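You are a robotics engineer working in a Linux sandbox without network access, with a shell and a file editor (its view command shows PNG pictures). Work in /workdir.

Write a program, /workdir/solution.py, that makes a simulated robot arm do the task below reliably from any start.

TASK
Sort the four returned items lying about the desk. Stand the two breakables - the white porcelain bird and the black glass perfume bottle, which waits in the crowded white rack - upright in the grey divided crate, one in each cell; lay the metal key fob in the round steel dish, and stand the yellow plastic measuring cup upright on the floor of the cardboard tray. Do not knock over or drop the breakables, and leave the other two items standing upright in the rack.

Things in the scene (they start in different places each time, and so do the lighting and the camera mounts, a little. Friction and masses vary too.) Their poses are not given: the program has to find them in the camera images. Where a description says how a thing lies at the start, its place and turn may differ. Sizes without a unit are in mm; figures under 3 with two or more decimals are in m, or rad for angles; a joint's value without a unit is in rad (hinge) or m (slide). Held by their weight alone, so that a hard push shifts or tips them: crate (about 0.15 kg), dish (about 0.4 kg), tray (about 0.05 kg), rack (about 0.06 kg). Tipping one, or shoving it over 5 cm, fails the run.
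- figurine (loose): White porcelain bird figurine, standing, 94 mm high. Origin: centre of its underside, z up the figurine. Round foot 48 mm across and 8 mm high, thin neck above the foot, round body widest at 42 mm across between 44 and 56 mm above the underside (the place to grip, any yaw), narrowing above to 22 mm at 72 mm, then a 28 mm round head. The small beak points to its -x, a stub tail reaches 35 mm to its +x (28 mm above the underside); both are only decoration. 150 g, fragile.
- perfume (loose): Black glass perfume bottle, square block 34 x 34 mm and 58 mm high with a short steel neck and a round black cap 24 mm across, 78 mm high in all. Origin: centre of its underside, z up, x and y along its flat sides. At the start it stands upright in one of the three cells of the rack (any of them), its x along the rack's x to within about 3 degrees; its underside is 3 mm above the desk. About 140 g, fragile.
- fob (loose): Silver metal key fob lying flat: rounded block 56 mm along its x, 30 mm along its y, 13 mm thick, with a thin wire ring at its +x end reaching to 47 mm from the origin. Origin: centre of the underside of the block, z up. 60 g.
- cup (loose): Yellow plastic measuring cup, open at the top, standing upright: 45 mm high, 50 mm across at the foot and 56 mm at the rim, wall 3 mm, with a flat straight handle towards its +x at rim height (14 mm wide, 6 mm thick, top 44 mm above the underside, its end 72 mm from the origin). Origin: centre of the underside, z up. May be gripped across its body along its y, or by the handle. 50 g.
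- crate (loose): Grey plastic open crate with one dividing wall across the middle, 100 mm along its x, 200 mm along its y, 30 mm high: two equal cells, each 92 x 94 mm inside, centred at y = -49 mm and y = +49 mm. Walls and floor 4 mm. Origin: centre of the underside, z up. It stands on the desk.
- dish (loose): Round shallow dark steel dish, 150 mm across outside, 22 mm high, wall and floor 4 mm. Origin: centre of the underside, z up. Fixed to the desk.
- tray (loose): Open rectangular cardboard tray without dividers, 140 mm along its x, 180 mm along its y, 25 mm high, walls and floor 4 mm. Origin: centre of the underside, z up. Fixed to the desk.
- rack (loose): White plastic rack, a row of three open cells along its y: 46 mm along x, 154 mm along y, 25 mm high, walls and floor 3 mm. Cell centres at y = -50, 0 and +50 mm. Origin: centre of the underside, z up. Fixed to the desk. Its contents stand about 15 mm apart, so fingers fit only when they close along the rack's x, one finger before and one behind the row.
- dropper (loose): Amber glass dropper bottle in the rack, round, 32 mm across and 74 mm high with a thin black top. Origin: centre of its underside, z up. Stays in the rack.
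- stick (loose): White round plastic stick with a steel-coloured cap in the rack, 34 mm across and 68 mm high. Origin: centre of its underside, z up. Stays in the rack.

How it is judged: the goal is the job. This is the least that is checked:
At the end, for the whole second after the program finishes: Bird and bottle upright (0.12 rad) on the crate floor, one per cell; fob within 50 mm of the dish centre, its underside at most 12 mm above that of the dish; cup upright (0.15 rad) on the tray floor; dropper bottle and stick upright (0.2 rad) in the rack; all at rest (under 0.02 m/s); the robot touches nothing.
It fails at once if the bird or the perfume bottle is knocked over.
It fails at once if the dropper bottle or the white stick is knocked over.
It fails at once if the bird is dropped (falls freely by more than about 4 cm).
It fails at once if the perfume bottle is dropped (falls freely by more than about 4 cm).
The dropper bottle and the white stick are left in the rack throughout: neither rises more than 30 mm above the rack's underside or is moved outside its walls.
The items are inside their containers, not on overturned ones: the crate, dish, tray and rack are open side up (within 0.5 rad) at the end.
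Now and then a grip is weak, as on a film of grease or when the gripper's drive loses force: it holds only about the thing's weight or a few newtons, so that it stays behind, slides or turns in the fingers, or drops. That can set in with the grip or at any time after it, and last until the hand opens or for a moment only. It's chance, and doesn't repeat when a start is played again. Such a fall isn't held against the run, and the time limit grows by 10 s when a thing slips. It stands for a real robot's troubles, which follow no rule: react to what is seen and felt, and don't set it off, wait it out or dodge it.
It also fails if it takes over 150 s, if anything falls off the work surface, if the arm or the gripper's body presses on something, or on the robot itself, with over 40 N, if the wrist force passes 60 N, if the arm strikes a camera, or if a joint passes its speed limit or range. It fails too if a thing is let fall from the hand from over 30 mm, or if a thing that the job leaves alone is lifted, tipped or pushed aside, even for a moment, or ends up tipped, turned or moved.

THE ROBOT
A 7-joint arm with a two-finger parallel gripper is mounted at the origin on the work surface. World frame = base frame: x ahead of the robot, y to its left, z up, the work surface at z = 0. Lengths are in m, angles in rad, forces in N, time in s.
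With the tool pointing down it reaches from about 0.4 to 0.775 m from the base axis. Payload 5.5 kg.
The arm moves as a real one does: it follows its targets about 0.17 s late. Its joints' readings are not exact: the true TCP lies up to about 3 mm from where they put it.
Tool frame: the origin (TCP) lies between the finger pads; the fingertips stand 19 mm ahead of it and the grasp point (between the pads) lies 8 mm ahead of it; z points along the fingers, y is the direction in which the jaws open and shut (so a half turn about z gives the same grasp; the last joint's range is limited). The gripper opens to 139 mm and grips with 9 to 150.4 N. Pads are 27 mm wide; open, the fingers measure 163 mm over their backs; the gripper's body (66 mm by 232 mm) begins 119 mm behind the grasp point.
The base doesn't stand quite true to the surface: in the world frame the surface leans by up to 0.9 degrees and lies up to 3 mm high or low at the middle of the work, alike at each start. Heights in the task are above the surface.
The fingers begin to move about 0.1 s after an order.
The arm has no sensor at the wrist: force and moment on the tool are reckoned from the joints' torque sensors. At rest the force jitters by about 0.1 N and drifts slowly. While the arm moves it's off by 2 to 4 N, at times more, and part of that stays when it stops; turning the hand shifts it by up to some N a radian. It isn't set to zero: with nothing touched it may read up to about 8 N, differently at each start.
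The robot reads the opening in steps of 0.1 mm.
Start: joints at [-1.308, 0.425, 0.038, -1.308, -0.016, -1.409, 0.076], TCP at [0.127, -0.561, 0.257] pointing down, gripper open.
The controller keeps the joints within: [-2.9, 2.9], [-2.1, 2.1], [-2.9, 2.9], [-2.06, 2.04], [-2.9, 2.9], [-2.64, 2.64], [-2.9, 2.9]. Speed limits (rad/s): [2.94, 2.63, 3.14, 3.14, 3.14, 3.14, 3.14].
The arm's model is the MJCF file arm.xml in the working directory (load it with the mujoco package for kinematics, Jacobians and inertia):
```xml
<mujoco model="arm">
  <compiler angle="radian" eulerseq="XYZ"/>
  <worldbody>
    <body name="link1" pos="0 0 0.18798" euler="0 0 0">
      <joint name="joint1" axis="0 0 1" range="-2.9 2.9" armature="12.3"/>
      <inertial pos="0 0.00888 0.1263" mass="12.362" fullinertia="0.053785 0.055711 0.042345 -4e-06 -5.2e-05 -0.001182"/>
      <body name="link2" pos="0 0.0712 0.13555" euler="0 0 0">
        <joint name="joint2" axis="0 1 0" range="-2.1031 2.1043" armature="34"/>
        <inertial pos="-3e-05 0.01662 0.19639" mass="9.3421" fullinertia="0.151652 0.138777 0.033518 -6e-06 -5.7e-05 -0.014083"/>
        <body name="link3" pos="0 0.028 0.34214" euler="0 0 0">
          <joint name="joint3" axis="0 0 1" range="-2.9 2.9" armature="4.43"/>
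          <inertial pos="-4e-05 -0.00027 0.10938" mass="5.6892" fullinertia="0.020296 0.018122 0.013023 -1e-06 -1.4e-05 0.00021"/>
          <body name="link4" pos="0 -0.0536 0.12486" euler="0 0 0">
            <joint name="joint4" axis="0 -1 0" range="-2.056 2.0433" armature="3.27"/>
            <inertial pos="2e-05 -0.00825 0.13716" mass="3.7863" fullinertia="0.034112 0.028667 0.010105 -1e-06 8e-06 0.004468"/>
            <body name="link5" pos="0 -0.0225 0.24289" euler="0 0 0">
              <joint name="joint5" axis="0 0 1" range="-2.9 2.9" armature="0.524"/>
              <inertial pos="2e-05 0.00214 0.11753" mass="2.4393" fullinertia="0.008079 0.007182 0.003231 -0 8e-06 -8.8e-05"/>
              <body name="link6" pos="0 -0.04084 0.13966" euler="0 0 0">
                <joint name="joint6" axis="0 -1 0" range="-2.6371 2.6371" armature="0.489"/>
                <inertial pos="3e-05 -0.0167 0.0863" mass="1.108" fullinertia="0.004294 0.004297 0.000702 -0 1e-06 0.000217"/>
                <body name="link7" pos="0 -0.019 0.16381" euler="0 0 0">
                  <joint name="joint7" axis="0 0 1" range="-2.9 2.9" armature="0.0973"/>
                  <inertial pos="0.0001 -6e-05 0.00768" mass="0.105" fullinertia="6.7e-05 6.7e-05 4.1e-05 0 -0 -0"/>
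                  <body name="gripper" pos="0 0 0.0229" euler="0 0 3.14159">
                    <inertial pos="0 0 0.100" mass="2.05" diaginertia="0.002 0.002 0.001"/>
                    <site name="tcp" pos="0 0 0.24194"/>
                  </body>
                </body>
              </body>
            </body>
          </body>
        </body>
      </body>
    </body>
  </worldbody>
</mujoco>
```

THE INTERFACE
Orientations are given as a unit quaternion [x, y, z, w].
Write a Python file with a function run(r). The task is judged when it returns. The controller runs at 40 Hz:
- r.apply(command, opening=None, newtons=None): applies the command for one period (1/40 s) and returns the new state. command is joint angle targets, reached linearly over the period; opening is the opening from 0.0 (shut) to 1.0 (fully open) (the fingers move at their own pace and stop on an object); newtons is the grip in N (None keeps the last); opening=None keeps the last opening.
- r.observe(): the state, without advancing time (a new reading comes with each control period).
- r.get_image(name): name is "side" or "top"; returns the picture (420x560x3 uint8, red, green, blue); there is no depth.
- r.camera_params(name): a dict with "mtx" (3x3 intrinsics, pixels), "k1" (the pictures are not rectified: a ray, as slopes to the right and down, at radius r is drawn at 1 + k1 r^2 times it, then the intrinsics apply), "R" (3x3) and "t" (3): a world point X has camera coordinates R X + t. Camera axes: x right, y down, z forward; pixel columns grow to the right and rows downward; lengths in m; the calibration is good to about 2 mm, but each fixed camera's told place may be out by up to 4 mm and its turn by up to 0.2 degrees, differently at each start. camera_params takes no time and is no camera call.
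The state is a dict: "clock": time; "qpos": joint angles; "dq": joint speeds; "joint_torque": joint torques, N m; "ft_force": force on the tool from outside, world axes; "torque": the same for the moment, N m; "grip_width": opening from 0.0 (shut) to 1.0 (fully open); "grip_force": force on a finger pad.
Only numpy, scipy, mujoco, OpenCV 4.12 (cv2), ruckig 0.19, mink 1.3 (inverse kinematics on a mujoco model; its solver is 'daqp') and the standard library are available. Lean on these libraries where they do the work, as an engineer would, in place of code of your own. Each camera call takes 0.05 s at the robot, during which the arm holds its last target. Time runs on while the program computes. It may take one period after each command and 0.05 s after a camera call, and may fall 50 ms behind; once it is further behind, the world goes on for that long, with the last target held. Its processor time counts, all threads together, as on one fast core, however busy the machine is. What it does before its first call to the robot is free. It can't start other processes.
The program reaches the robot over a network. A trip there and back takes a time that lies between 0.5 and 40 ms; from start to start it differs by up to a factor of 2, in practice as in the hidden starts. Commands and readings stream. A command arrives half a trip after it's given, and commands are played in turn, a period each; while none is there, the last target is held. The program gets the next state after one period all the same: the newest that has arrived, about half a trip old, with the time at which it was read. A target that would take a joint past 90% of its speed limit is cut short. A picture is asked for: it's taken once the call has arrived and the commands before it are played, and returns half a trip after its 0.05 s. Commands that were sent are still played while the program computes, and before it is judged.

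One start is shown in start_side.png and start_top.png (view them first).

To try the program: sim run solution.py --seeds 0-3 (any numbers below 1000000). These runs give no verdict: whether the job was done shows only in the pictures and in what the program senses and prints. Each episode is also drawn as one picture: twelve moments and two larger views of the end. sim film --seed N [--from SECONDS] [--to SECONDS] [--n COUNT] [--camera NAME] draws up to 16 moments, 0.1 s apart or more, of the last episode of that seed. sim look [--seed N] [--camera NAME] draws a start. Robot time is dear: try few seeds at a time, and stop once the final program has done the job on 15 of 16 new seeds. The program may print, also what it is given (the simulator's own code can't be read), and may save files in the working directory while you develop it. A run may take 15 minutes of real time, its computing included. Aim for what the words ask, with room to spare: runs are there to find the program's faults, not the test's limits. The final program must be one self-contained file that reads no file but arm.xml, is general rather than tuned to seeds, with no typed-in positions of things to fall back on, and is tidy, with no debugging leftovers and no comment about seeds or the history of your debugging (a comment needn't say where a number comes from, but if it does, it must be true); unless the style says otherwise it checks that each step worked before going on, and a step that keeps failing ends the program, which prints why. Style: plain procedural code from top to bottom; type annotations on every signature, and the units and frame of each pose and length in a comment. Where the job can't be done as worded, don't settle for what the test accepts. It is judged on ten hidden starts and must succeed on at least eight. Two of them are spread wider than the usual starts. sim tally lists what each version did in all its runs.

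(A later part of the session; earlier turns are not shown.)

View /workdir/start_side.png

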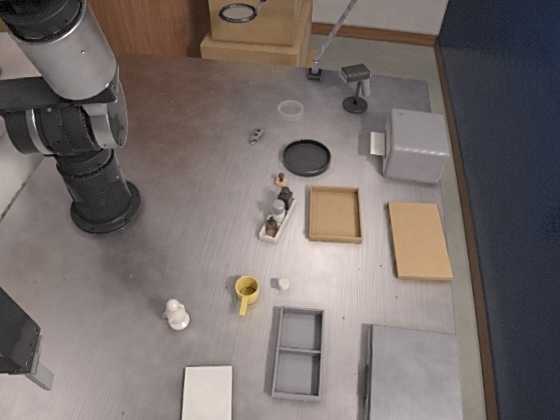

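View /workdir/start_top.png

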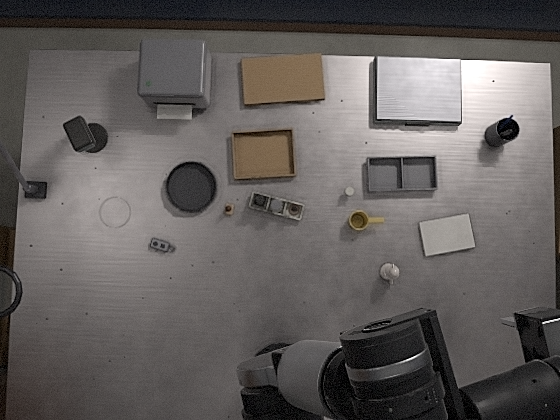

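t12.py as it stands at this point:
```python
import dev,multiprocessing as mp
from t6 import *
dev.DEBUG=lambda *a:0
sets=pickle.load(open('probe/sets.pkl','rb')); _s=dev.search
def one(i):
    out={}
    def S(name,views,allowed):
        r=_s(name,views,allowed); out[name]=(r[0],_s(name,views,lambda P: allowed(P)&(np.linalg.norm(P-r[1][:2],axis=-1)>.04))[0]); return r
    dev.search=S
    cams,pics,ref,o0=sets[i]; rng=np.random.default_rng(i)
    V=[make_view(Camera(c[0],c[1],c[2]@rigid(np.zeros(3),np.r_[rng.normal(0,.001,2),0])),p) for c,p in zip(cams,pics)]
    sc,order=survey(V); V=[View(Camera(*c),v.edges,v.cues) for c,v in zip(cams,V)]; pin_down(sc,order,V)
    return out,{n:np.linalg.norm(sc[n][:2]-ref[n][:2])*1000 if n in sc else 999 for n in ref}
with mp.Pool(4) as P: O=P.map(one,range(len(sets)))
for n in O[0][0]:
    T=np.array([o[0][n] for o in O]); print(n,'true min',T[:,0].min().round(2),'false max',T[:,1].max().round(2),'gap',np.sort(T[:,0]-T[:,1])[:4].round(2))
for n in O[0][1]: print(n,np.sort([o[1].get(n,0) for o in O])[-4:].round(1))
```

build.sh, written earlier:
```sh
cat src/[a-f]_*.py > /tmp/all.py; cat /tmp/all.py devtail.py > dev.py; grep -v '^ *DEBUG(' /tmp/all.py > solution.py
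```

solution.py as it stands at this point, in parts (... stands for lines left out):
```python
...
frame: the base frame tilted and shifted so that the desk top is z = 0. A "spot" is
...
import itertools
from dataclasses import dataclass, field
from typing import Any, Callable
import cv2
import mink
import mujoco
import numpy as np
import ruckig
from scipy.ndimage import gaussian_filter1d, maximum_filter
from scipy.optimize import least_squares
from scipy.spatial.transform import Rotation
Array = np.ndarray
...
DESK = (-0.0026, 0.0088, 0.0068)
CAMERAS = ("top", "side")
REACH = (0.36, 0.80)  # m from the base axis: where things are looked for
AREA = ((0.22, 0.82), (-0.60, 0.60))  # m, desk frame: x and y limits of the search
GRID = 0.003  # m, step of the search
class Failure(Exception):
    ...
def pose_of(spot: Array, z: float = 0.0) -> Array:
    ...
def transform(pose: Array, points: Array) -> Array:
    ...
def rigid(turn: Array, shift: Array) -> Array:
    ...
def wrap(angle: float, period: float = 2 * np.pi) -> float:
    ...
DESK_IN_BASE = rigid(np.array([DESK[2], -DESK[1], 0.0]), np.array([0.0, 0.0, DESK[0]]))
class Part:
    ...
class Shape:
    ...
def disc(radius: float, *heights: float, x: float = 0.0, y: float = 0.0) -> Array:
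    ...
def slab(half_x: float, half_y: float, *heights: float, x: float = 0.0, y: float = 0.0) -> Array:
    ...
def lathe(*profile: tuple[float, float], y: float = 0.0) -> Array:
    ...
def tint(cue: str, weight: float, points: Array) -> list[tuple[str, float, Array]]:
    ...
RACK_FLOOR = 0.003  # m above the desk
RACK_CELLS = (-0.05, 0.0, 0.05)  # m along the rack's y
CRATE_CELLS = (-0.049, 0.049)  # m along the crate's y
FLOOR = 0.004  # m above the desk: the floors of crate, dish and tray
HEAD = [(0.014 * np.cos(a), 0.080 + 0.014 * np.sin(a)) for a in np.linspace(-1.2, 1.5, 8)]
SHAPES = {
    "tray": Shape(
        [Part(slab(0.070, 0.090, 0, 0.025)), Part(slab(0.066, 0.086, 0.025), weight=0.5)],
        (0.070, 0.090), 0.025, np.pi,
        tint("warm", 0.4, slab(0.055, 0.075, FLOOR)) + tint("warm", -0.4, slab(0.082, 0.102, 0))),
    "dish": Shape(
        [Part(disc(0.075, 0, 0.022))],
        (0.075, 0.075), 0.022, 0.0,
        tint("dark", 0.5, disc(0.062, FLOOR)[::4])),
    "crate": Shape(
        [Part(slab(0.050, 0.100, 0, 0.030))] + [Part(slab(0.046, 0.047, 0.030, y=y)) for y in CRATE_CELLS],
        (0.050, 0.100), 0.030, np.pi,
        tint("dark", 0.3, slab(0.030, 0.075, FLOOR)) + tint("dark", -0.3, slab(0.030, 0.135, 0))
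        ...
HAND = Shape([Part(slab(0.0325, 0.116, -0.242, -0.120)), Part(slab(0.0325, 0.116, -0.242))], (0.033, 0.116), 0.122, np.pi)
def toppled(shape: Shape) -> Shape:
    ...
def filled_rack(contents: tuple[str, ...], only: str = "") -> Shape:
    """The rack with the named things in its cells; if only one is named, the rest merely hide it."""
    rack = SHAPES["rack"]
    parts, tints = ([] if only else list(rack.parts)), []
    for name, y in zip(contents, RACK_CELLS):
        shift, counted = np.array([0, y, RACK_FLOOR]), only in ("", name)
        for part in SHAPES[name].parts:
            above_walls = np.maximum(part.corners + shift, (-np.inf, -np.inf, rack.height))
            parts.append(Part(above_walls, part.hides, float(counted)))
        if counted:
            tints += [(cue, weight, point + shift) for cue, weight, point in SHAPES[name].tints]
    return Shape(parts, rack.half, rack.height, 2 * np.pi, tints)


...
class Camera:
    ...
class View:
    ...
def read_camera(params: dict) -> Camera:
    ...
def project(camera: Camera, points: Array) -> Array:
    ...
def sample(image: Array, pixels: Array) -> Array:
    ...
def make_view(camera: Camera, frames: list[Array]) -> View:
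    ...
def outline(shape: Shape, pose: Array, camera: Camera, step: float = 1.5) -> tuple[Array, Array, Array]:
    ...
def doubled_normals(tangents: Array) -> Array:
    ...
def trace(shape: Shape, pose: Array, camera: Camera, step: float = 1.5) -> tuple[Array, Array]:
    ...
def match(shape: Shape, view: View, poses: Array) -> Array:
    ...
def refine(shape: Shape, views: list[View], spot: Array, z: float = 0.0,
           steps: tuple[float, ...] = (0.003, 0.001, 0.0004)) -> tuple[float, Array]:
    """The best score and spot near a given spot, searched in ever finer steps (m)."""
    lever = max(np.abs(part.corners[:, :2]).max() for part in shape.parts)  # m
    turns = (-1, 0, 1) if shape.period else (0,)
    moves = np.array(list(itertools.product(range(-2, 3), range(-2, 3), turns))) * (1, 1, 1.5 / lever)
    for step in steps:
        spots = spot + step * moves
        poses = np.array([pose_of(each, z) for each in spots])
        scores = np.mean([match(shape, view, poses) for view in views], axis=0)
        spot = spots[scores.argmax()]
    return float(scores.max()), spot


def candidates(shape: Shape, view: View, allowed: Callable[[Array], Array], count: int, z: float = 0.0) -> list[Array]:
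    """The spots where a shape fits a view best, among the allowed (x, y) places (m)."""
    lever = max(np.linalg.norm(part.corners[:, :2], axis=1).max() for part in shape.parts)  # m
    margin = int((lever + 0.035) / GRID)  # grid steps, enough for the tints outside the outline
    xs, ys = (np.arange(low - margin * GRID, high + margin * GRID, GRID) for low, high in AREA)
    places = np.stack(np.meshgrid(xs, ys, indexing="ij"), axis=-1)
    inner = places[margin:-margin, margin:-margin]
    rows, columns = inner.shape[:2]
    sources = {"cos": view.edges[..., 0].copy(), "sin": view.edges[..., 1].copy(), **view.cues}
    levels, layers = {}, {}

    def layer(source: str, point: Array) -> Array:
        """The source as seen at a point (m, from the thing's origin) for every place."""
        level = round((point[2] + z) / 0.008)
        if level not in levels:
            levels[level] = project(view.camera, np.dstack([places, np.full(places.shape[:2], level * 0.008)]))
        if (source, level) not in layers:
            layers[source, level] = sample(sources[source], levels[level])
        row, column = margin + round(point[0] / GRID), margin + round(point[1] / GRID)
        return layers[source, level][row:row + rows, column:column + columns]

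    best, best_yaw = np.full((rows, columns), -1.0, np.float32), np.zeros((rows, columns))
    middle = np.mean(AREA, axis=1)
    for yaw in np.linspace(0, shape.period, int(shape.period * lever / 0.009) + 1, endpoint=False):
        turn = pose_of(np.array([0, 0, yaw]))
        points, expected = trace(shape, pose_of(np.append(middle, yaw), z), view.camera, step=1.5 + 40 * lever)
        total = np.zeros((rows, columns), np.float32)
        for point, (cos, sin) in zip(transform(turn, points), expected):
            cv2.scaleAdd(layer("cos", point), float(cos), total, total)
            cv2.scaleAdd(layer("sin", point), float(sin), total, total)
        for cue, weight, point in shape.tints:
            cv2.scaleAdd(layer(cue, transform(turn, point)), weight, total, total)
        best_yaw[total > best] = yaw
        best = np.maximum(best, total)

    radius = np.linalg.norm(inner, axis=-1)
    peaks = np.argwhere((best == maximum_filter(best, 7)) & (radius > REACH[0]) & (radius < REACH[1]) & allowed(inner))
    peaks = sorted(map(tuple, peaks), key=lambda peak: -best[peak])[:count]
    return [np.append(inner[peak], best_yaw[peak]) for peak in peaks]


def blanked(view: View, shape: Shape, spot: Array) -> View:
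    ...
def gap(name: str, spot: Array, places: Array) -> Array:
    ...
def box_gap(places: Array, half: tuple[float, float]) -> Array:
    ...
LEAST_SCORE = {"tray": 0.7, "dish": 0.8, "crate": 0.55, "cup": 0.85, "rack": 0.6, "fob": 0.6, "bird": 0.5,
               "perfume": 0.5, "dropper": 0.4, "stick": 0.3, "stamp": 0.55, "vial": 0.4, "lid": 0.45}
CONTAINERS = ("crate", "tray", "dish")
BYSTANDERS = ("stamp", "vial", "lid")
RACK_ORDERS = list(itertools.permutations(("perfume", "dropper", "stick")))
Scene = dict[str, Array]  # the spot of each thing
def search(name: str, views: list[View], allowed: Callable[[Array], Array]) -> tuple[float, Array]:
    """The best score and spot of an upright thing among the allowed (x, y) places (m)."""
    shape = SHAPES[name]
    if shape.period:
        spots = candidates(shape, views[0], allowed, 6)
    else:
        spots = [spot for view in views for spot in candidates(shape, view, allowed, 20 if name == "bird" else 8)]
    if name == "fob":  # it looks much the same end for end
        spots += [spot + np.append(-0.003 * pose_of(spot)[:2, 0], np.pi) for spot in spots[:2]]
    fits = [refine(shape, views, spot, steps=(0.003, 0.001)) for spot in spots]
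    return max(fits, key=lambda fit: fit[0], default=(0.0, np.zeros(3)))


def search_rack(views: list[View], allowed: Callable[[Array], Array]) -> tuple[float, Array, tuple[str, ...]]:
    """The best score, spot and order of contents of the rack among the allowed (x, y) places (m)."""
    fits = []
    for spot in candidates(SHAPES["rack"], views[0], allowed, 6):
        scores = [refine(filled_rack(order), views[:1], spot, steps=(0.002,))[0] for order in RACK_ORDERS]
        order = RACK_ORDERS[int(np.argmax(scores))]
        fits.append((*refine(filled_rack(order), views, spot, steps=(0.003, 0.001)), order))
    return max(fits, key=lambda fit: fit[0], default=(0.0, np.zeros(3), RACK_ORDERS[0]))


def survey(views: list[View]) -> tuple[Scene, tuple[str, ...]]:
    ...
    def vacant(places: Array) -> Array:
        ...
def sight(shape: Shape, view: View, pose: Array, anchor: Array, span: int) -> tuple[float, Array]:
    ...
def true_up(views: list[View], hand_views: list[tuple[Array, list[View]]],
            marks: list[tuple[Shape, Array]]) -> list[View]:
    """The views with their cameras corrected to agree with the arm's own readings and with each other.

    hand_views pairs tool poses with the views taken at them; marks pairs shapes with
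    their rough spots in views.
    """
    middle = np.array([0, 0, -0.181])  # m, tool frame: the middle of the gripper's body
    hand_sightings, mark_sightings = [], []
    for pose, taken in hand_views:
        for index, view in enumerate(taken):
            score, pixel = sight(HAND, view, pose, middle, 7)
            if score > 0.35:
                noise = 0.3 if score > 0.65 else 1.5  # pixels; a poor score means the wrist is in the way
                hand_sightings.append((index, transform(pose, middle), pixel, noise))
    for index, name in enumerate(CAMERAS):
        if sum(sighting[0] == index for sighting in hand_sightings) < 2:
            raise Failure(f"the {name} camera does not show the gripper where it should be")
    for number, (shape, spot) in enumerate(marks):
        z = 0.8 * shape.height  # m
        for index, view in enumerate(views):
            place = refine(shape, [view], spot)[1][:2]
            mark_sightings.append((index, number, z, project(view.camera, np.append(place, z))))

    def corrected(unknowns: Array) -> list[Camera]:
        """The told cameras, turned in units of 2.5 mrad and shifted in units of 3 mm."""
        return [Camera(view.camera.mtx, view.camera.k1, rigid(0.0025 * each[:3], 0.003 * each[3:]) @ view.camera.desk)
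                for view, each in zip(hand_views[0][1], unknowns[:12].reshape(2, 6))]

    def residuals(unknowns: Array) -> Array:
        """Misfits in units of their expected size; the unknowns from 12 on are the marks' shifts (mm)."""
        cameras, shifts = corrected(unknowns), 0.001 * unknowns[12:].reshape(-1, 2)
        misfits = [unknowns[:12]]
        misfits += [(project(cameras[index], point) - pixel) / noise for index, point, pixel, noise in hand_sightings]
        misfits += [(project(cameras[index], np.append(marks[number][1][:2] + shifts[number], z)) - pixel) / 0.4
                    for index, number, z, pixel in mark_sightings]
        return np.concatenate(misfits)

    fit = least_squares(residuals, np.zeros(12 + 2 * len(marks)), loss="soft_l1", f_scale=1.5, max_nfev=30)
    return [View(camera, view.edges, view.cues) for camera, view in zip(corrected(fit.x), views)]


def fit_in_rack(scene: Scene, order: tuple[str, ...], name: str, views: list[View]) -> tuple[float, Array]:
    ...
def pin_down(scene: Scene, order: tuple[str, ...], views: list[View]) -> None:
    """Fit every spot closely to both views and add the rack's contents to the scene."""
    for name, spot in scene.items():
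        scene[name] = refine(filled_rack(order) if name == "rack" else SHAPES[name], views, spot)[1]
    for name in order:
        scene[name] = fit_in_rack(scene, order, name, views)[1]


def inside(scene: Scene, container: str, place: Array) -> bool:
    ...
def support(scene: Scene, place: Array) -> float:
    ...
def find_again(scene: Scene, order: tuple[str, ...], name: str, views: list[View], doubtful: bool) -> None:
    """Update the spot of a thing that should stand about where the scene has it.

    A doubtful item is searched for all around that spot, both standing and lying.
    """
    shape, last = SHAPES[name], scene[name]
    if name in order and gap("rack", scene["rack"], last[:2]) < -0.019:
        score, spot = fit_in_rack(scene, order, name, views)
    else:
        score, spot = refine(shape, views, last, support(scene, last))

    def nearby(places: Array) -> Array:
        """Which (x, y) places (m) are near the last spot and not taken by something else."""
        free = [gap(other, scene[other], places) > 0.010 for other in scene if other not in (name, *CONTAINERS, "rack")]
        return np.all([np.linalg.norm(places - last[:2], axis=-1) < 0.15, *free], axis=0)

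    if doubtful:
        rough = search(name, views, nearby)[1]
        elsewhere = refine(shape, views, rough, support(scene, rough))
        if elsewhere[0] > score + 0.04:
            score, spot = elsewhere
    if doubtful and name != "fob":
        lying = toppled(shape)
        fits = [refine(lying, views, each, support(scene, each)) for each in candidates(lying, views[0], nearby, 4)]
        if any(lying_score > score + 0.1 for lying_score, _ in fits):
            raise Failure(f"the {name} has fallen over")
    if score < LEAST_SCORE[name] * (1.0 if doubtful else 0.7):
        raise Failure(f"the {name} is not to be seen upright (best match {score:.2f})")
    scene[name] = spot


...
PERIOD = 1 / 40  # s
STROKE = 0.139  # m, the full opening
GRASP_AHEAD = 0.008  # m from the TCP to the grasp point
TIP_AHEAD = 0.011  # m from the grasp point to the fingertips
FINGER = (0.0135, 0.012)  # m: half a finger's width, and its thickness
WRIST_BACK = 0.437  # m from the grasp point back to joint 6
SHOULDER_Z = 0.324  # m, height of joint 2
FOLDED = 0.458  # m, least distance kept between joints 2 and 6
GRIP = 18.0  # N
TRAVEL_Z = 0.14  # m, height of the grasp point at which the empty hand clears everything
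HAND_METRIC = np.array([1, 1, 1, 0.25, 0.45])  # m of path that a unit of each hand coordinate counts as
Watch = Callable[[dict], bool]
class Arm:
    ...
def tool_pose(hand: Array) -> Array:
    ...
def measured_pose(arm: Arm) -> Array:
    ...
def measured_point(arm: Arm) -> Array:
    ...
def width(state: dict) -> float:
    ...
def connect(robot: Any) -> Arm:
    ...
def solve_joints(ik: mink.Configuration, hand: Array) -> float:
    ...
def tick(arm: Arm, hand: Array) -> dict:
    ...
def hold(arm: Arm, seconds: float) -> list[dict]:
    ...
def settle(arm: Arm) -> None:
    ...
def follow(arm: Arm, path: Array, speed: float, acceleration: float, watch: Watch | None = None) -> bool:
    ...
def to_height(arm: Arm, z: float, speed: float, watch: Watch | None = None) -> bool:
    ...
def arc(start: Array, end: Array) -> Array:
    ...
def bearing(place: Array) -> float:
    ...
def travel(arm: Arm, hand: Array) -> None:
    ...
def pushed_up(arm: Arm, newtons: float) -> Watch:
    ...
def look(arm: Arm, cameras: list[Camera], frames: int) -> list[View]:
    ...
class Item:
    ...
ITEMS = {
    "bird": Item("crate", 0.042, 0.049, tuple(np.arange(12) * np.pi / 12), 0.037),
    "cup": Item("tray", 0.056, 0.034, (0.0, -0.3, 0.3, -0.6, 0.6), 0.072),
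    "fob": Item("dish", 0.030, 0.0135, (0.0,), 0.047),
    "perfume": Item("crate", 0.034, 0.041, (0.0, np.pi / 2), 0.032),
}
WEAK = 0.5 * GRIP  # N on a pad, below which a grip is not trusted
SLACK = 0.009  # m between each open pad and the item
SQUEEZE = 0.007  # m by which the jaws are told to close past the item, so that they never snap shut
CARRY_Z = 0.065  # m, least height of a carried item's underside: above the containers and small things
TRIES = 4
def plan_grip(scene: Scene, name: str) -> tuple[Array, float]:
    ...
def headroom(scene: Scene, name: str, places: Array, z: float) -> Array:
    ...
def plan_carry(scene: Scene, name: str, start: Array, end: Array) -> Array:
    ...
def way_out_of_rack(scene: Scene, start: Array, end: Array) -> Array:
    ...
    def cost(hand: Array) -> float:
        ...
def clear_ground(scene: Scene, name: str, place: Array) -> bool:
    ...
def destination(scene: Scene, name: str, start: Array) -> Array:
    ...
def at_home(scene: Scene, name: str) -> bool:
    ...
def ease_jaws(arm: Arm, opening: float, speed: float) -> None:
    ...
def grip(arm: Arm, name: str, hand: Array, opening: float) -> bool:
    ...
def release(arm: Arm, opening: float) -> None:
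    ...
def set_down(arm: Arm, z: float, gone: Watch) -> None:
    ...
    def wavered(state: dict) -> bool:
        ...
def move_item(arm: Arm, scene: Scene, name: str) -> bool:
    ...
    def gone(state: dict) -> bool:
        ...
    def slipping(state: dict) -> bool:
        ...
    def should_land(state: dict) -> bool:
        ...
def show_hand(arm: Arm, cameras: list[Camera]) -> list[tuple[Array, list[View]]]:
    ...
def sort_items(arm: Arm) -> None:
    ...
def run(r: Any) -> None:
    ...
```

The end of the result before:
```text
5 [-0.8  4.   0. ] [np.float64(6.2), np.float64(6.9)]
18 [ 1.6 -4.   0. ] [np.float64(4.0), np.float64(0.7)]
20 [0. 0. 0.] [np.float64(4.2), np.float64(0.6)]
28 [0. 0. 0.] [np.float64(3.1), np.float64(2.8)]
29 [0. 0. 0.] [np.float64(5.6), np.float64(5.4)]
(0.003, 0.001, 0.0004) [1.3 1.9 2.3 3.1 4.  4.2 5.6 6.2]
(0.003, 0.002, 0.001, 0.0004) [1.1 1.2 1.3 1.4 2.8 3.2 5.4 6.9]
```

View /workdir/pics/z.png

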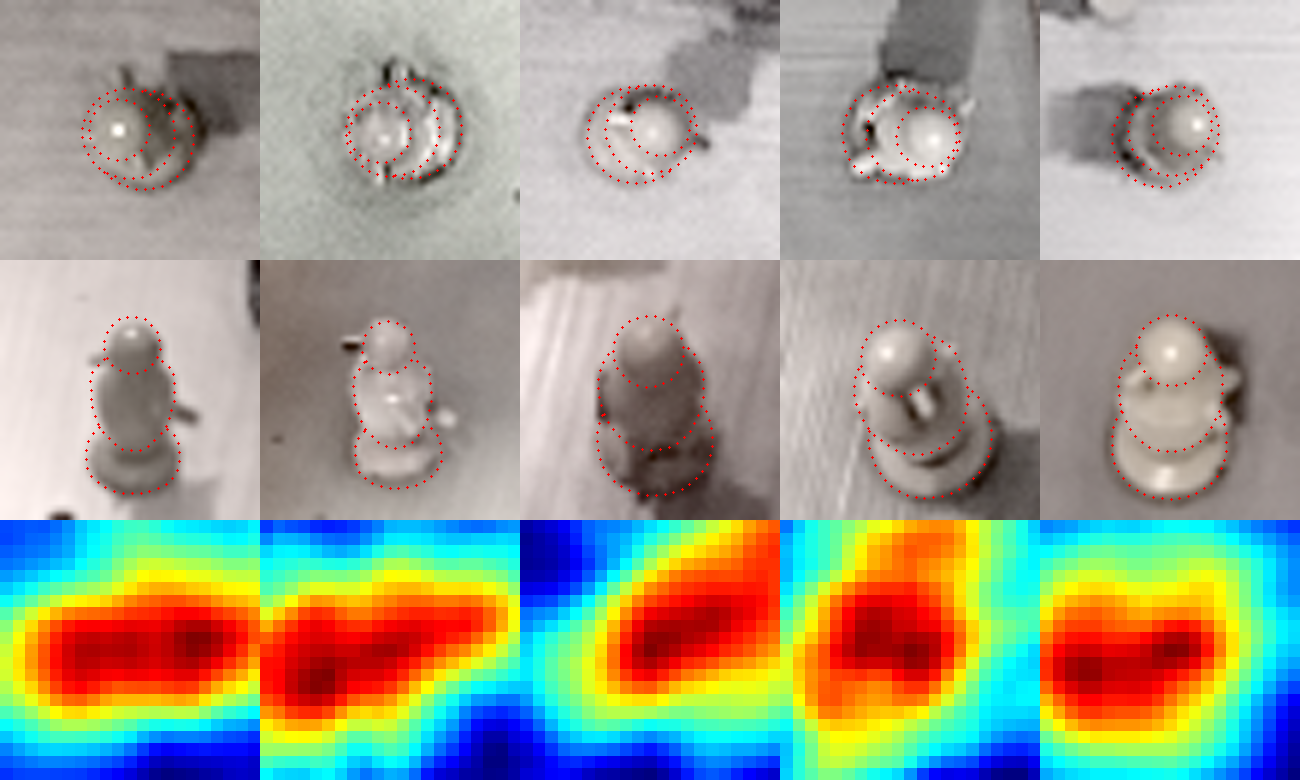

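```bash
cd /workdir; python - <<'E'
def sub(f,a,b):
    s=open(f).read(); assert s.count(a)==1,(f,a); open(f,'w').write(s.replace(a,b))
f='src/c_vision.py'
sub(f,'''steps: tuple[float, ...] = (0.003, 0.001, 0.0004)) -> tuple[float, Array]:
    """The best score and spot near a given spot, searched in ever finer steps (m)."""''','''steps: tuple[float, ...] = (0.003, 0.001)) -> tuple[float, Array]:
    """The best score and spot near a given spot, z (m) above the desk, searched in ever finer steps (m)."""''')
sub(f,'def candidates(','''def close_fit(shape: Shape, views: list[View], spot: Array, z: float = 0.0) -> tuple[float, Array]:
    """Score and most exact spot near a given spot, z (m) above the desk.

    A faint round outline fits about equally well over several mm, so for a round
    thing the middle of the good fits is taken.
    """
    score, spot = refine(shape, views, spot, z, steps=(0.003, 0.001, 0.0004))
    if shape.period:
        return score, spot
    spots = spot + 0.001 * np.array(list(itertools.product(range(-8, 9), range(-8, 9), [0])))
    poses = np.array([pose_of(each, z) for each in spots])
    scores = np.mean([match(shape, view, poses) for view in views], axis=0)
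    return score, np.average(spots, axis=0, weights=np.exp((scores - scores.max()) / 0.03))


def candidates(''')
sub(f,", count: int, z: float = 0.0)",", count: int)")
sub(f,"round((point[2] + z) / 0.008)","round(point[2] / 0.008)  # heights are taken in steps of 8 mm")
sub(f,"pose_of(np.append(middle, yaw), z)","pose_of(np.append(middle, yaw))")
f='src/d_scene.py'
s=open(f).read().replace(", steps=(0.003, 0.001))",")"); open(f,'w').write(s)
sub(f,"refine(shape, [view], spot)[1][:2]","close_fit(shape, [view], spot)[1][:2]")
sub(f,"scene[name] = refine(","scene[name] = close_fit(")
sub(f,"refine(shape, views, last,","close_fit(shape, views, last,")
sub(f,"elsewhere = refine(","elsewhere = close_fit(")
f='src/b_shapes.py'
sub(f,"HEAD = [","# The bird's head as (radius, height) pairs (m, own frame).\nHEAD = [")
sub(f,"rack.height, 2 * np.pi, tints)","0.081, 2 * np.pi, tints)") if 0 else None
E
sh build.sh; OMP_NUM_THREADS=1 python t12.py | tail -13; awk 'length>120{print FILENAME": "FNR": "length}' solution.py; sed -n '/the scene$/,$p' solution.py
```

```text
tray [2.8 2.9 3.3 5.6]
dish [0.5 0.6 0.6 0.6]
crate [0.4 0.5 0.5 0.8]
cup [0.8 0.8 1.3 2.3]
rack [0.4 0.4 0.5 0.5]
fob [2.4 2.6 3.1 3.6]
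bird [2.6 2.7 2.9 3.4]
stamp [1.4 1.4 1.5 3.3]
vial [0.7 0.7 0.9 3.2]
lid [ 2.5  3.1  4.4 11.1]
dropper [0.4 0.4 0.4 0.5]
perfume [0.6 0.6 0.7 1.8]
stick [0.6 0.7 0.9 1.2]
solution.py: 184: 122
solution.py: 884: 121
solution.py: 900: 121
# ---------------------------------------------------------------- the scene

LEAST_SCORE = {"tray": 0.7, "dish": 0.8, "crate": 0.55, "cup": 0.85, "rack": 0.6, "fob": 0.6, "bird": 0.5,
               "perfume": 0.5, "dropper": 0.4, "stick": 0.3, "stamp": 0.55, "vial": 0.4, "lid": 0.45}
CONTAINERS = ("crate", "tray", "dish")
BYSTANDERS = ("stamp", "vial", "lid")
RACK_ORDERS = list(itertools.permutations(("perfume", "dropper", "stick")))
Scene = dict[str, Array]  # the spot of each thing


def search(name: str, views: list[View], allowed: Callable[[Array], Array]) -> tuple[float, Array]:
    """The best score and spot of an upright thing among the allowed (x, y) places (m)."""
    shape = SHAPES[name]
    if shape.period:
        spots = candidates(shape, views[0], allowed, 6)
    else:
        spots = [spot for view in views for spot in candidates(shape, view, allowed, 20 if name == "bird" else 8)]
    if name == "fob":  # it looks much the same end for end
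        spots += [spot + np.append(-0.003 * pose_of(spot)[:2, 0], np.pi) for spot in spots[:2]]
    fits = [refine(shape, views, spot) for spot in spots]
    return max(fits, key=lambda fit: fit[0], default=(0.0, np.zeros(3)))


def search_rack(views: list[View], allowed: Callable[[Array], Array]) -> tuple[float, Array, tuple[str, ...]]:
    """The best score, spot and order of contents of the rack among the allowed (x, y) places (m)."""
    fits = []
    for spot in candidates(SHAPES["rack"], views[0], allowed, 6):
        scores = [refine(filled_rack(order), views[:1], spot, steps=(0.002,))[0] for order in RACK_ORDERS]
        order = RACK_ORDERS[int(np.argmax(scores))]
        fits.append((*refine(filled_rack(order), views, spot), order))
    return max(fits, key=lambda fit: fit[0], default=(0.0, np.zeros(3), RACK_ORDERS[0]))


def survey(views: list[View]) -> tuple[Scene, tuple[str, ...]]:
    """Find everything on the desk; also returns the order of the rack's contents along its y."""
    scene: Scene = {}
    order: tuple[str, ...] = ()

    def vacant(places: Array) -> Array:
        """At which (x, y) places (m) the thing looked for would be clear of those found so far."""
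        clear = np.ones(places.shape[:-1], bool)
        for other, taken in scene.items():
            clear &= gap(other, taken, places) > 0.7 * min(SHAPES[name].half)
        return clear

    for name in ("tray", "dish", "crate", "cup", "rack", "fob", "bird", *BYSTANDERS):
        if name == "rack":
            score, spot, order = search_rack(views, vacant)
        else:
            score, spot = search(name, views, vacant)
        if score >= LEAST_SCORE[name]:
            scene[name] = spot
            if name not in CONTAINERS:
                views = [blanked(view, filled_rack(order) if name == "rack" else SHAPES[name], spot) for view in views]
        elif name not in BYSTANDERS:
            raise Failure(f"the {name} is not to be seen (best match {score:.2f})")
    return scene, order


def sight(shape: Shape, view: View, pose: Array, anchor: Array, span: int) -> tuple[float, Array]:
    """Slide a shape's outline up to span pixels onto the view's edges.

    Returns the score and the pixel at which its anchor point (m, own frame) then lies.
    """
    points, expected = trace(shape, pose, view.camera)
    pixels = project(view.camera, transform(pose, points))
    shift = np.zeros(2)
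    for step, count in ((0.5, 2 * span), (0.1, 4)):
        shifts = shift + step * np.array(list(itertools.product(range(-count, count + 1), repeat=2)))
        scores = np.einsum("mnk,nk->m", sample(view.edges, pixels + shifts[:, None]), expected)
        shift = shifts[scores.argmax()]
    return float(scores.max()), project(view.camera, transform(pose, anchor)) + shift


def true_up(views: list[View], hand_views: list[tuple[Array, list[View]]],
            marks: list[tuple[Shape, Array]]) -> list[View]:
    """The views with their cameras corrected to agree with the arm's own readings and with each other.

    hand_views pairs tool poses with the views taken at them; marks pairs shapes with
    their rough spots in views.
    """
    middle = np.array([0, 0, -0.181])  # m, tool frame: the middle of the gripper's body
    hand_sightings, mark_sightings = [], []
    for pose, taken in hand_views:
        for index, view in enumerate(taken):
            score, pixel = sight(HAND, view, pose, middle, 7)
            if score > 0.35:
                noise = 0.3 if score > 0.65 else 1.5  # pixels; a poor score means the wrist is in the way
                hand_sightings.append((index, transform(pose, middle), pixel, noise))
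    for index, name in enumerate(CAMERAS):
        if sum(sighting[0] == index for sighting in hand_sightings) < 2:
            raise Failure(f"the {name} camera does not show the gripper where it should be")
    for number, (shape, spot) in enumerate(marks):
        z = 0.8 * shape.height  # m
        for index, view in enumerate(views):
            place = close_fit(shape, [view], spot)[1][:2]
            mark_sightings.append((index, number, z, project(view.camera, np.append(place, z))))

    def corrected(unknowns: Array) -> list[Camera]:
        """The told cameras, turned in units of 2.5 mrad and shifted in units of 3 mm."""
        return [Camera(view.camera.mtx, view.camera.k1, rigid(0.0025 * each[:3], 0.003 * each[3:]) @ view.camera.desk)
                for view, each in zip(hand_views[0][1], unknowns[:12].reshape(2, 6))]

    def residuals(unknowns: Array) -> Array:
        """Misfits in units of their expected size; the unknowns from 12 on are the marks' shifts (mm)."""
        cameras, shifts = corrected(unknowns), 0.001 * unknowns[12:].reshape(-1, 2)
        misfits = [unknowns[:12]]
        misfits += [(project(cameras[index], point) - pixel) / noise for index, point, pixel, noise in hand_sightings]
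        misfits += [(project(cameras[index], np.append(marks[number][1][:2] + shifts[number], z)) - pixel) / 0.4
                    for index, number, z, pixel in mark_sightings]
        return np.concatenate(misfits)

    fit = least_squares(residuals, np.zeros(12 + 2 * len(marks)), loss="soft_l1", f_scale=1.5, max_nfev=30)
    return [View(camera, view.edges, view.cues) for camera, view in zip(corrected(fit.x), views)]


def fit_in_rack(scene: Scene, order: tuple[str, ...], name: str, views: list[View]) -> tuple[float, Array]:
    """Score and spot of a thing in its cell of the rack: midway between the cell's centre and its best fit."""
    score, spot = refine(filled_rack(order, only=name), views, scene["rack"], steps=(0.001, 0.0004))
    cell = [0, RACK_CELLS[order.index(name)], 0]  # m, rack frame
    place = (transform(pose_of(spot), cell) + transform(pose_of(scene["rack"]), cell)) / 2
    return score, np.append(place[:2], scene["rack"][2])


def pin_down(scene: Scene, order: tuple[str, ...], views: list[View]) -> None:
    """Fit every spot closely to both views and add the rack's contents to the scene."""
    for name, spot in scene.items():
        scene[name] = close_fit(filled_rack(order) if name == "rack" else SHAPES[name], views, spot)[1]
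    for name in order:
        scene[name] = fit_in_rack(scene, order, name, views)[1]


def inside(scene: Scene, container: str, place: Array) -> bool:
    """Whether an (x, y) place (m) is within a container's walls."""
    return bool(gap(container, scene[container], place[:2]) < 0)


def support(scene: Scene, place: Array) -> float:
    """Height (m) of the floor under an (x, y) place (m): a container's or the desk's."""
    if inside(scene, "rack", place):
        return RACK_FLOOR
    return FLOOR if any(inside(scene, name, place) for name in CONTAINERS) else 0.0


def find_again(scene: Scene, order: tuple[str, ...], name: str, views: list[View], doubtful: bool) -> None:
    """Update the spot of a thing that should stand about where the scene has it.

    A doubtful item is searched for all around that spot, both standing and lying.
    """
    shape, last = SHAPES[name], scene[name]
    if name in order and gap("rack", scene["rack"], last[:2]) < -0.019:
        score, spot = fit_in_rack(scene, order, name, views)
    else:
        score, spot = close_fit(shape, views, last, support(scene, last))

    def nearby(places: Array) -> Array:
        """Which (x, y) places (m) are near the last spot and not taken by something else."""
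        free = [gap(other, scene[other], places) > 0.010 for other in scene if other not in (name, *CONTAINERS, "rack")]
        return np.all([np.linalg.norm(places - last[:2], axis=-1) < 0.15, *free], axis=0)

    if doubtful:
        rough = search(name, views, nearby)[1]
        elsewhere = close_fit(shape, views, rough, support(scene, rough))
        if elsewhere[0] > score + 0.04:
            score, spot = elsewhere
    if doubtful and name != "fob":
        lying = toppled(shape)
        fits = [refine(lying, views, each, support(scene, each)) for each in candidates(lying, views[0], nearby, 4)]
        if any(lying_score > score + 0.1 for lying_score, _ in fits):
            raise Failure(f"the {name} has fallen over")
    if score < LEAST_SCORE[name] * (1.0 if doubtful else 0.7):
        raise Failure(f"the {name} is not to be seen upright (best match {score:.2f})")
    scene[name] = spot


# ---------------------------------------------------------------- moving
# A "hand" is (x m, y m, z m, yaw rad, pitch rad): the grasp point in the desk frame, the
# direction of the tool's x, and how far the fingers lean from straight down towards that x.

PERIOD = 1 / 40  # s
STROKE = 0.139  # m, the full opening
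GRASP_AHEAD = 0.008  # m from the TCP to the grasp point
TIP_AHEAD = 0.011  # m from the grasp point to the fingertips
FINGER = (0.0135, 0.012)  # m: half a finger's width, and its thickness
WRIST_BACK = 0.437  # m from the grasp point back to joint 6
SHOULDER_Z = 0.324  # m, height of joint 2
FOLDED = 0.458  # m, least distance kept between joints 2 and 6
GRIP = 18.0  # N
TRAVEL_Z = 0.14  # m, height of the grasp point at which the empty hand clears everything
HAND_METRIC = np.array([1, 1, 1, 0.25, 0.45])  # m of path that a unit of each hand coordinate counts as
Watch = Callable[[dict], bool]


@dataclass
class Arm:
    """The robot, and what it was last told."""

    robot: Any
    ik: mink.Configuration  # at the joint targets
    measured: mink.Configuration
    state: dict
    hand: Array
    opening: float  # m
    least_force: float = 0.0  # N, the least that the pads have pressed since the last grip


def tool_pose(hand: Array) -> Array:
    """Pose of the tool frame for a hand.

    Close to the base the elbow cannot fold enough for the tool to point straight
    down, so there the wrist is leant outwards as far as is needed.
    """
    wrist_rise = hand[2] + WRIST_BACK - SHOULDER_Z  # m
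    shortfall = np.sqrt(max(FOLDED**2 - wrist_rise**2, 0.0)) - np.hypot(*hand[:2])  # m
    lean = 0.002 * np.logaddexp(0, shortfall / 0.002) / WRIST_BACK  # rad
    outwards = Rotation.from_rotvec(lean * np.array([-np.sin(bearing(hand)), np.cos(bearing(hand)), 0]))
    pose = np.eye(4)
    pose[:3, :3] = (outwards * Rotation.from_euler("ZYX", [hand[3], -hand[4], np.pi])).as_matrix()
    pose[:3, 3] = hand[:3] - GRASP_AHEAD * pose[:3, 2]
    return pose


def measured_pose(arm: Arm) -> Array:
    """Pose of the tool frame by the joints' readings."""
    arm.measured.update(arm.state["qpos"])
    return np.linalg.inv(DESK_IN_BASE) @ arm.measured.get_transform_frame_to_world("tcp", "site").as_matrix()


def measured_point(arm: Arm) -> Array:
    """The grasp point (m, desk frame) by the joints' readings."""
    return transform(measured_pose(arm), [0, 0, GRASP_AHEAD])


def width(state: dict) -> float:
    """The gap between the pads (m)."""
    return state["grip_width"] * STROKE


def connect(robot: Any) -> Arm:
    """Set up the kinematics at the robot's present joint angles."""
    model = mujoco.MjModel.from_xml_path("arm.xml")
    model.jnt_range[:] *= 0.992
    state = robot.observe()
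    arm = Arm(robot, mink.Configuration(model, state["qpos"]), mink.Configuration(model), state,
              np.zeros(5), min(width(state), STROKE))
    pose = measured_pose(arm)
    arm.hand = np.array([*measured_point(arm), np.arctan2(pose[1, 0], pose[0, 0]), 0.0])
    return arm


def solve_joints(ik: mink.Configuration, hand: Array) -> float:
    """Step a configuration towards a hand, keeping the elbow up; returns the miss (m and rad)."""
    tool = mink.FrameTask("tcp", "site", position_cost=1.0, orientation_cost=0.5)
    tool.set_target(mink.SE3.from_matrix(DESK_IN_BASE @ tool_pose(hand)))
    elbow = mink.PostureTask(ik.model, cost=[0.002, 0.002, 0.01, 0.002, 0.002, 0.002, 0.002])
    for _ in range(2):
        elbow.set_target(ik.q * (1, 1, 0.97, 1, 1, 1, 1))
        ik.integrate_inplace(mink.solve_ik(ik, [tool, elbow], PERIOD, "daqp"), PERIOD)
    return float(np.linalg.norm(tool.compute_error(ik)))


def tick(arm: Arm, hand: Array) -> dict:
    """Command a hand for one period."""
    if solve_joints(arm.ik, hand) > 0.01:
        raise Failure(f"the arm cannot reach {np.round(hand, 3)}")
    arm.hand = np.array(hand)
    arm.state = arm.robot.apply(arm.ik.q, arm.opening / STROKE, GRIP)
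    arm.least_force = min(arm.least_force, arm.state["grip_force"])
    return arm.state


def hold(arm: Arm, seconds: float) -> list[dict]:
    """Stay put; returns the states read meanwhile."""
    return [tick(arm, arm.hand) for _ in range(round(seconds / PERIOD))]


def settle(arm: Arm) -> None:
    """Wait until the arm has caught up with its target."""
    for _ in range(24):
        tick(arm, arm.hand)
        if np.abs(arm.state["qpos"] - arm.ik.q).max() < 0.0005:
            return


def follow(arm: Arm, path: Array, speed: float, acceleration: float, watch: Watch | None = None) -> bool:
    """Move smoothly along a row of hands (m/s, m/s^2); brakes and returns False if the watch fires."""
    along = np.append(0, np.cumsum(np.linalg.norm(np.diff(path, axis=0) * HAND_METRIC, axis=1)))
    generator, goal, now = ruckig.Ruckig(1, PERIOD), ruckig.InputParameter(1), ruckig.OutputParameter(1)
    goal.current_position, goal.target_position = [0.0], [along[-1]]
    goal.max_velocity, goal.max_acceleration, goal.max_jerk = [speed], [acceleration], [8 * acceleration]
    calm, result = True, ruckig.Result.Working
    while result == ruckig.Result.Working:
        result = generator.update(goal, now)
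        now.pass_to_input(goal)
        state = tick(arm, np.array([np.interp(now.new_position[0], along, column) for column in path.T]))
        if calm and watch and watch(state):
< truncated lines 313-336 >
...ad) of a place (m, desk frame) from the base."""
    return float(np.arctan2(place[1], place[0]))


def travel(arm: Arm, hand: Array) -> None:
    """Take the empty hand to a place above the things on the desk."""
    if arm.hand[2] < TRAVEL_Z - 0.001:
        to_height(arm, TRAVEL_Z, 0.25)
    follow(arm, arc(arm.hand, hand), 0.7, 1.6)
    settle(arm)


def pushed_up(arm: Arm, newtons: float) -> Watch:
    """A watch that fires when the upward force has grown by so many N from what it is now."""
    rest = np.mean([state["ft_force"][2] for state in hold(arm, 0.075)])
    return lambda state: state["ft_force"][2] - rest > newtons


def look(arm: Arm, cameras: list[Camera], frames: int) -> list[View]:
    """A view from each camera, averaged over some frames."""
    pictures = [[arm.robot.get_image(name) for _ in range(frames)] for name in CAMERAS]
    return [make_view(camera, taken) for camera, taken in zip(cameras, pictures)]


# ---------------------------------------------------------------- the job


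@dataclass
class Item:
    """How an item is handled."""

    home: str  # the container it belongs in
    across: float  # m between the pads when it is gripped
    grip_z: float  # m of the grasp point above its underside
    turns: tuple[float, ...]  # rad, the tool yaws that grip it, in its own frame
    sweep: float  # m, radius that it and the fingers take up


ITEMS = {
    "bird": Item("crate", 0.042, 0.049, tuple(np.arange(12) * np.pi / 12), 0.037),
    "cup": Item("tray", 0.056, 0.034, (0.0, -0.3, 0.3, -0.6, 0.6), 0.072),
    "fob": Item("dish", 0.030, 0.0135, (0.0,), 0.047),
    "perfume": Item("crate", 0.034, 0.041, (0.0, np.pi / 2), 0.032),
}
WEAK = 0.5 * GRIP  # N on a pad, below which a grip is not trusted
SLACK = 0.009  # m between each open pad and the item
SQUEEZE = 0.007  # m by which the jaws are told to close past the item, so that they never snap shut
CARRY_Z = 0.065  # m, least height of a carried item's underside: above the containers and small things
TRIES = 4


def plan_grip(scene: Scene, name: str) -> tuple[Array, float]:
    """The hand and the opening (m) that grip an item with most room around the fingers."""
    item, spot = ITEMS[name], scene[name]
    z = support(scene, spot) + item.grip_z
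    options = []
    for turn, slack in itertools.product(item.turns, (SLACK, 0.006, 0.004)):
        yaw = bearing(spot) + wrap(spot[2] + turn - bearing(spot), np.pi)
        inner = item.across / 2 + slack
        fingers = [(x, side * y, 0) for x in np.linspace(-1, 1, 5) * FINGER[0]
                   for y in (inner, inner + FINGER[1]) for side in (-1, 1)]
        places = transform(pose_of(np.append(spot[:2], yaw)), fingers)[:, :2]
        room = min([0.030] + [headroom(scene, other, places, z - TIP_AHEAD).min() for other in scene if other != name])
        cost = (-room - 2 * min(room, 0.004) - 0.9 * slack - slack * (room > 0.008)
                + 0.002 * abs(yaw - bearing(spot)) + (0.012 * abs(turn) if name == "cup" else 0))
        options.append((cost, room, np.array([*spot[:2], z, yaw, 0.0]), 2 * inner))
    _, room, hand, opening = min(options, key=lambda option: option[0])
    if room < 0:
        raise Failure(f"there is no room for the fingers beside the {name}")
    return hand, opening


def headroom(scene: Scene, name: str, places: Array, z: float) -> Array:
    """Clearance (m) between a thing and (x, y) places (m) at height z (m); a container is hollow."""
    level = gap(name, scene[name], places)
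    if name in CONTAINERS:
        level = np.abs(level + 0.002) - 0.002
    above = z - SHAPES[name].height - (0.0 if name in (*CONTAINERS, "rack") else FLOOR)
    return np.maximum(level, 3 * above)


def plan_carry(scene: Scene, name: str, start: Array, end: Array) -> Array:
    """A row of hands that carries an item low, around the other things where it can, else over them."""
    item = ITEMS[name]
    direct = arc(start, end)
    share = np.linspace(0, 1, len(direct))
    chord = end[:2] - start[:2]
    sideways = np.array([-chord[1], chord[0]]) / max(np.linalg.norm(chord), 0.05)
    bends = [a * np.sin(np.pi * share) + b * np.sin(2 * np.pi * share)
             for a in np.linspace(-0.18, 0.18, 13) for b in np.linspace(-0.08, 0.08, 9)]
    places = direct[:, :2] + np.array(bends)[..., None] * sideways
    heights, over = np.full(places.shape[:2], CARRY_Z), np.zeros(places.shape[:2])
    for other, spot in scene.items():
        if other != name:
            distance = gap(other, spot, places)
            needed = SHAPES[other].height + (0.030 if SHAPES[other].height > CARRY_Z else 0.0)
            heights = np.where(distance < item.sweep + 0.010, np.maximum(heights, needed), heights)
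            over += (distance < 0.035) * (1 if other in CONTAINERS else 3)
    strides = np.linalg.norm(np.diff(places, axis=1, prepend=places[:, :1]), axis=2)
    radius = np.linalg.norm(places, axis=2)
    ends = radius[0, [0, -1]]
    outside = (radius < min(0.41, *ends) - 0.001) | (radius > max(0.72, *ends) + 0.001) | (
        places[..., 0] > max(0.68, direct[:, 0].max() + 0.001))
    best = np.argmin((strides * (1 + 1.5 * over + 60 * (heights - CARRY_Z))).sum(axis=1) + 100 * outside.any(axis=1))

    along = np.cumsum(strides[best])
    apart = np.maximum(np.abs(along[:, None] - along) - 0.010, 0)
    direct[:, :2] = places[best]
    direct[:, 2] = item.grip_z + gaussian_filter1d((heights[best] - 0.4 * apart).max(axis=1), 1.5, mode="nearest")
    return direct


def way_out_of_rack(scene: Scene, start: Array, end: Array) -> Array:
    """The hand that has drawn the perfume bottle sideways out of the row, bound for another hand."""
    def cost(hand: Array) -> float:
        """The way (m) still to go, with a toll on tall things and on the inner limit of reach."""
        return float(np.linalg.norm(hand[:2] - end[:2]) + 20 * max(0.39 - np.hypot(*hand[:2]), 0)
                     + 100 * max(0.055 - gap("bird", scene["bird"], hand[:2]), 0))

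    sideways = np.append(0.060 * pose_of(scene["rack"])[:2, 0], np.zeros(3))
    return min(start + sideways, start - sideways, key=cost)


def clear_ground(scene: Scene, name: str, place: Array) -> bool:
    """Whether an item could be set down on the bare desk near an (x, y) place (m) and gripped again."""
    return all(gap(other, spot, place[:2]) > ITEMS[name].sweep + 0.025 for other, spot in scene.items() if other != name)


def destination(scene: Scene, name: str, start: Array) -> Array:
    """The hand that sets down in its container an item gripped with another hand.

    The gripper's body ends up across the reach, away from the things at the back of the desk.
    """
    item = ITEMS[name]
    place = scene[item.home][:2]
    if item.home == "crate":
        cells = transform(pose_of(scene["crate"]), [(0, y, 0) for y in CRATE_CELLS])[:, :2]
        mate = scene["perfume" if name == "bird" else "bird"]
        if inside(scene, "crate", mate):
            place = max(cells, key=lambda cell: np.linalg.norm(cell - mate[:2]))
        else:
            place = min(cells, key=lambda cell: np.linalg.norm(cell - scene[name][:2]) - np.linalg.norm(cell - mate[:2]))
    if name == "cup":  # body and handle together are centred in the tray
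        handle = scene[name][2] + bearing(place) - start[3]  # rad
        place = place - 0.022 * np.array([np.cos(handle), np.sin(handle)])
    place = place * min(1.0, 0.775 / np.linalg.norm(place))
    return np.array([*place, FLOOR + item.grip_z, bearing(place), 0.0])


def at_home(scene: Scene, name: str) -> bool:
    """Whether an item's spot is well inside its container, and in a crate cell of its own."""
    home, spot = ITEMS[name].home, scene[name]
    if home != "crate":
        return bool(gap(home, scene[home], spot[:2]) < (-0.030 if home == "dish" else -0.026))
    local, mate = ((scene[each][:2] - scene["crate"][:2]) @ pose_of(scene["crate"])[:2, :2]
                   for each in (name, "perfume" if name == "bird" else "bird"))
    shared = box_gap(mate, SHAPES["crate"].half) < 0 and mate[1] * local[1] > 0
    return bool(box_gap(np.abs(local) - (0, CRATE_CELLS[1]), (0.046, 0.047)) < 0.004 - SHAPES[name].half[0]
                and not shared)


def ease_jaws(arm: Arm, opening: float, speed: float) -> None:
    """Bring the commanded opening (m) to a value at a speed (m/s)."""
    for arm.opening in np.linspace(arm.opening, opening, int(abs(opening - arm.opening) / speed / PERIOD) + 2):
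        tick(arm, arm.hand)


def grip(arm: Arm, name: str, hand: Array, opening: float) -> bool:
    """Come down around an item and close on it; whether it is then held firmly."""
    item = ITEMS[name]
    arm.opening = opening
    travel(arm, np.array([*hand[:2], TRAVEL_Z, *hand[3:]]))
    near_floor = item.grip_z - TIP_AHEAD < 0.008
    if not to_height(arm, hand[2] + 0.005 * near_floor, 0.10, pushed_up(arm, 14.0)):
        return False
    settle(arm)
    if near_floor and not to_height(arm, hand[2], 0.003, pushed_up(arm, 5.0)):
        to_height(arm, measured_point(arm)[2] + 0.0015, 0.02)
    for _ in range(TRIES):
        ease_jaws(arm, item.across - SQUEEZE, 0.035)
        state = hold(arm, 0.35)[-1]
        if abs(width(state) - item.across) > 0.005:
            return False
        if state["grip_force"] > WEAK:
            arm.least_force = state["grip_force"]
            return True
        print(f"the grip on the {name} is weak: gripping again")
        ease_jaws(arm, opening, 0.05)
        hold(arm, 0.3)
    return False


def release(arm: Arm, opening: float) -> None:
    """Open the fingers gently to an opening (m) and rise clear."""
    ease_jaws(arm, opening, 0.05)
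    hold(arm, 0.25)
    to_height(arm, max(TRAVEL_Z, arm.hand[2] + 0.03), 0.15)


def set_down(arm: Arm, z: float, gone: Watch) -> None:
    """Lower a held item until it is felt to land, which is expected with the grasp point at z (m).

    If the pads' force has wavered, the item may have slid down and will land early,
    so the slow part of the way starts higher.
    """
    bumped = pushed_up(arm, 7.0)

    def wavered(state: dict) -> bool:
        """Whether the pads' force has dipped, or something was touched."""
        return arm.least_force < 0.9 * GRIP or bumped(state)

    if arm.hand[2] > z + 0.030:
        to_height(arm, z + (0.025 if wavered(arm.state) else 0.004), 0.05, gone if wavered(arm.state) else wavered)
    settle(arm)
    if not gone(arm.state) and not bumped(arm.state):
        landed = pushed_up(arm, 3.5)
        to_height(arm, z - 0.003, 0.007, lambda state: gone(state) or landed(state))
    to_height(arm, measured_point(arm)[2] + 0.0004, 0.05)


def move_item(arm: Arm, scene: Scene, name: str) -> bool:
    """Try once to put an item in its container; its spot in the scene becomes where it was let go.

    If the grip fails on the way, the item is set down at the first safe place.
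    Returns whether it was held firmly all the way.
    """
    item = ITEMS[name]
    start, opening = plan_grip(scene, name)
    end = destination(scene, name, start)
    racked = inside(scene, "rack", start)
    path = plan_carry(scene, name, way_out_of_rack(scene, start, end) if racked else start, end)
    if not grip(arm, name, start, opening):
        print(f"the {name} could not be gripped")
        release(arm, opening)
        return False
    held = width(arm.state)

    def gone(state: dict) -> bool:
        """Whether the pads have closed in on nothing; if so they are opened, clear of the item."""
        if state["grip_force"] < 1.0 and width(state) < held - 0.0015:
            arm.opening = opening
        return arm.opening == opening

    def slipping(state: dict) -> bool:
        """Whether the item is gone, has shifted between the pads or has been weakly held."""
        return gone(state) or arm.least_force < WEAK or abs(width(state) - held) > 0.0025

    def should_land(state: dict) -> bool:
        """Whether to break off the carry here."""
        return gone(state) or (slipping(state) and clear_ground(scene, name, arm.hand))

    if not to_height(arm, path[0, 2], 0.08, slipping):
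        landing = start[2]
    elif (racked and not follow(arm, np.array([arm.hand, path[0]]), 0.10, 0.4, gone)
          or not follow(arm, path, 0.18, 0.4, should_land)):
        landing = item.grip_z
    else:
        landing = end[2]
    if not gone(arm.state):
        set_down(arm, landing, gone)
    troubled = slipping(arm.state)
    if troubled:
        print(f"the {name} slipped out of the fingers" if gone(arm.state) else f"the grip on the {name} faltered")
    scene[name] = np.array([*arm.hand[:2], scene[name][2] + arm.hand[3] - start[3]])
    release(arm, opening)
    return not troubled


def show_hand(arm: Arm, cameras: list[Camera]) -> list[tuple[Array, list[View]]]:
    """Hold the gripper up to the cameras across the work area; returns tool poses and their views."""
    shown = []
    for radius, angle, pitch in ((0.52, -0.5, 0.0), (0.68, -0.4, 0.55), (0.68, 0.3, 0.55), (0.54, 0.5, 0.0)):  # m, rad
        travel(arm, np.array([radius * np.cos(angle), radius * np.sin(angle), TRAVEL_Z + 0.01, angle, pitch]))
        hold(arm, 0.1)
        shown.append((measured_pose(arm), look(arm, cameras, 1)))
    return shown


def sort_items(arm: Arm) -> None:
    """Do the whole job."""
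    aside = arm.hand.copy()
    cameras = [read_camera(arm.robot.camera_params(name)) for name in CAMERAS]
    views = look(arm, cameras, 5)
    hand_views = show_hand(arm, cameras)
    views = true_up(views, hand_views, [])
    scene, order = survey(views)
    marks = [(filled_rack(order), scene["rack"])] + [(SHAPES[name], scene[name]) for name in ("fob", "cup", "dish")]
    views = true_up(views, hand_views, marks)
    cameras = [view.camera for view in views]
    pin_down(scene, order, views)

    for name, item in ITEMS.items():
        for _ in range(TRIES):
            firm = move_item(arm, scene, name)
            travel(arm, aside)
            views = look(arm, cameras, 3)
            for container in CONTAINERS:
                scene[container] = refine(SHAPES[container], views, scene[container], steps=(0.002, 0.0007))[1]
            find_again(scene, order, name, views, doubtful=not firm)
            if at_home(scene, name):
                print(f"the {name} is in the {item.home}")
                break
        else:
            raise Failure(f"the {name} is not in the {item.home} after {TRIES} tries")

    for name in (*ITEMS, "dropper", "stick"):
        find_again(scene, order, name, views, doubtful=False)
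        if name in ITEMS and not at_home(scene, name):
            raise Failure(f"the {name} is no longer in the {ITEMS[name].home}")
    print("all four items are sorted")


def run(r: Any) -> None:
    """Sort the items, or print why that could not be done."""
    cv2.setNumThreads(1)
    try:
        sort_items(connect(r))
    except Failure as failure:
        print(f"stopped: {failure}")
```

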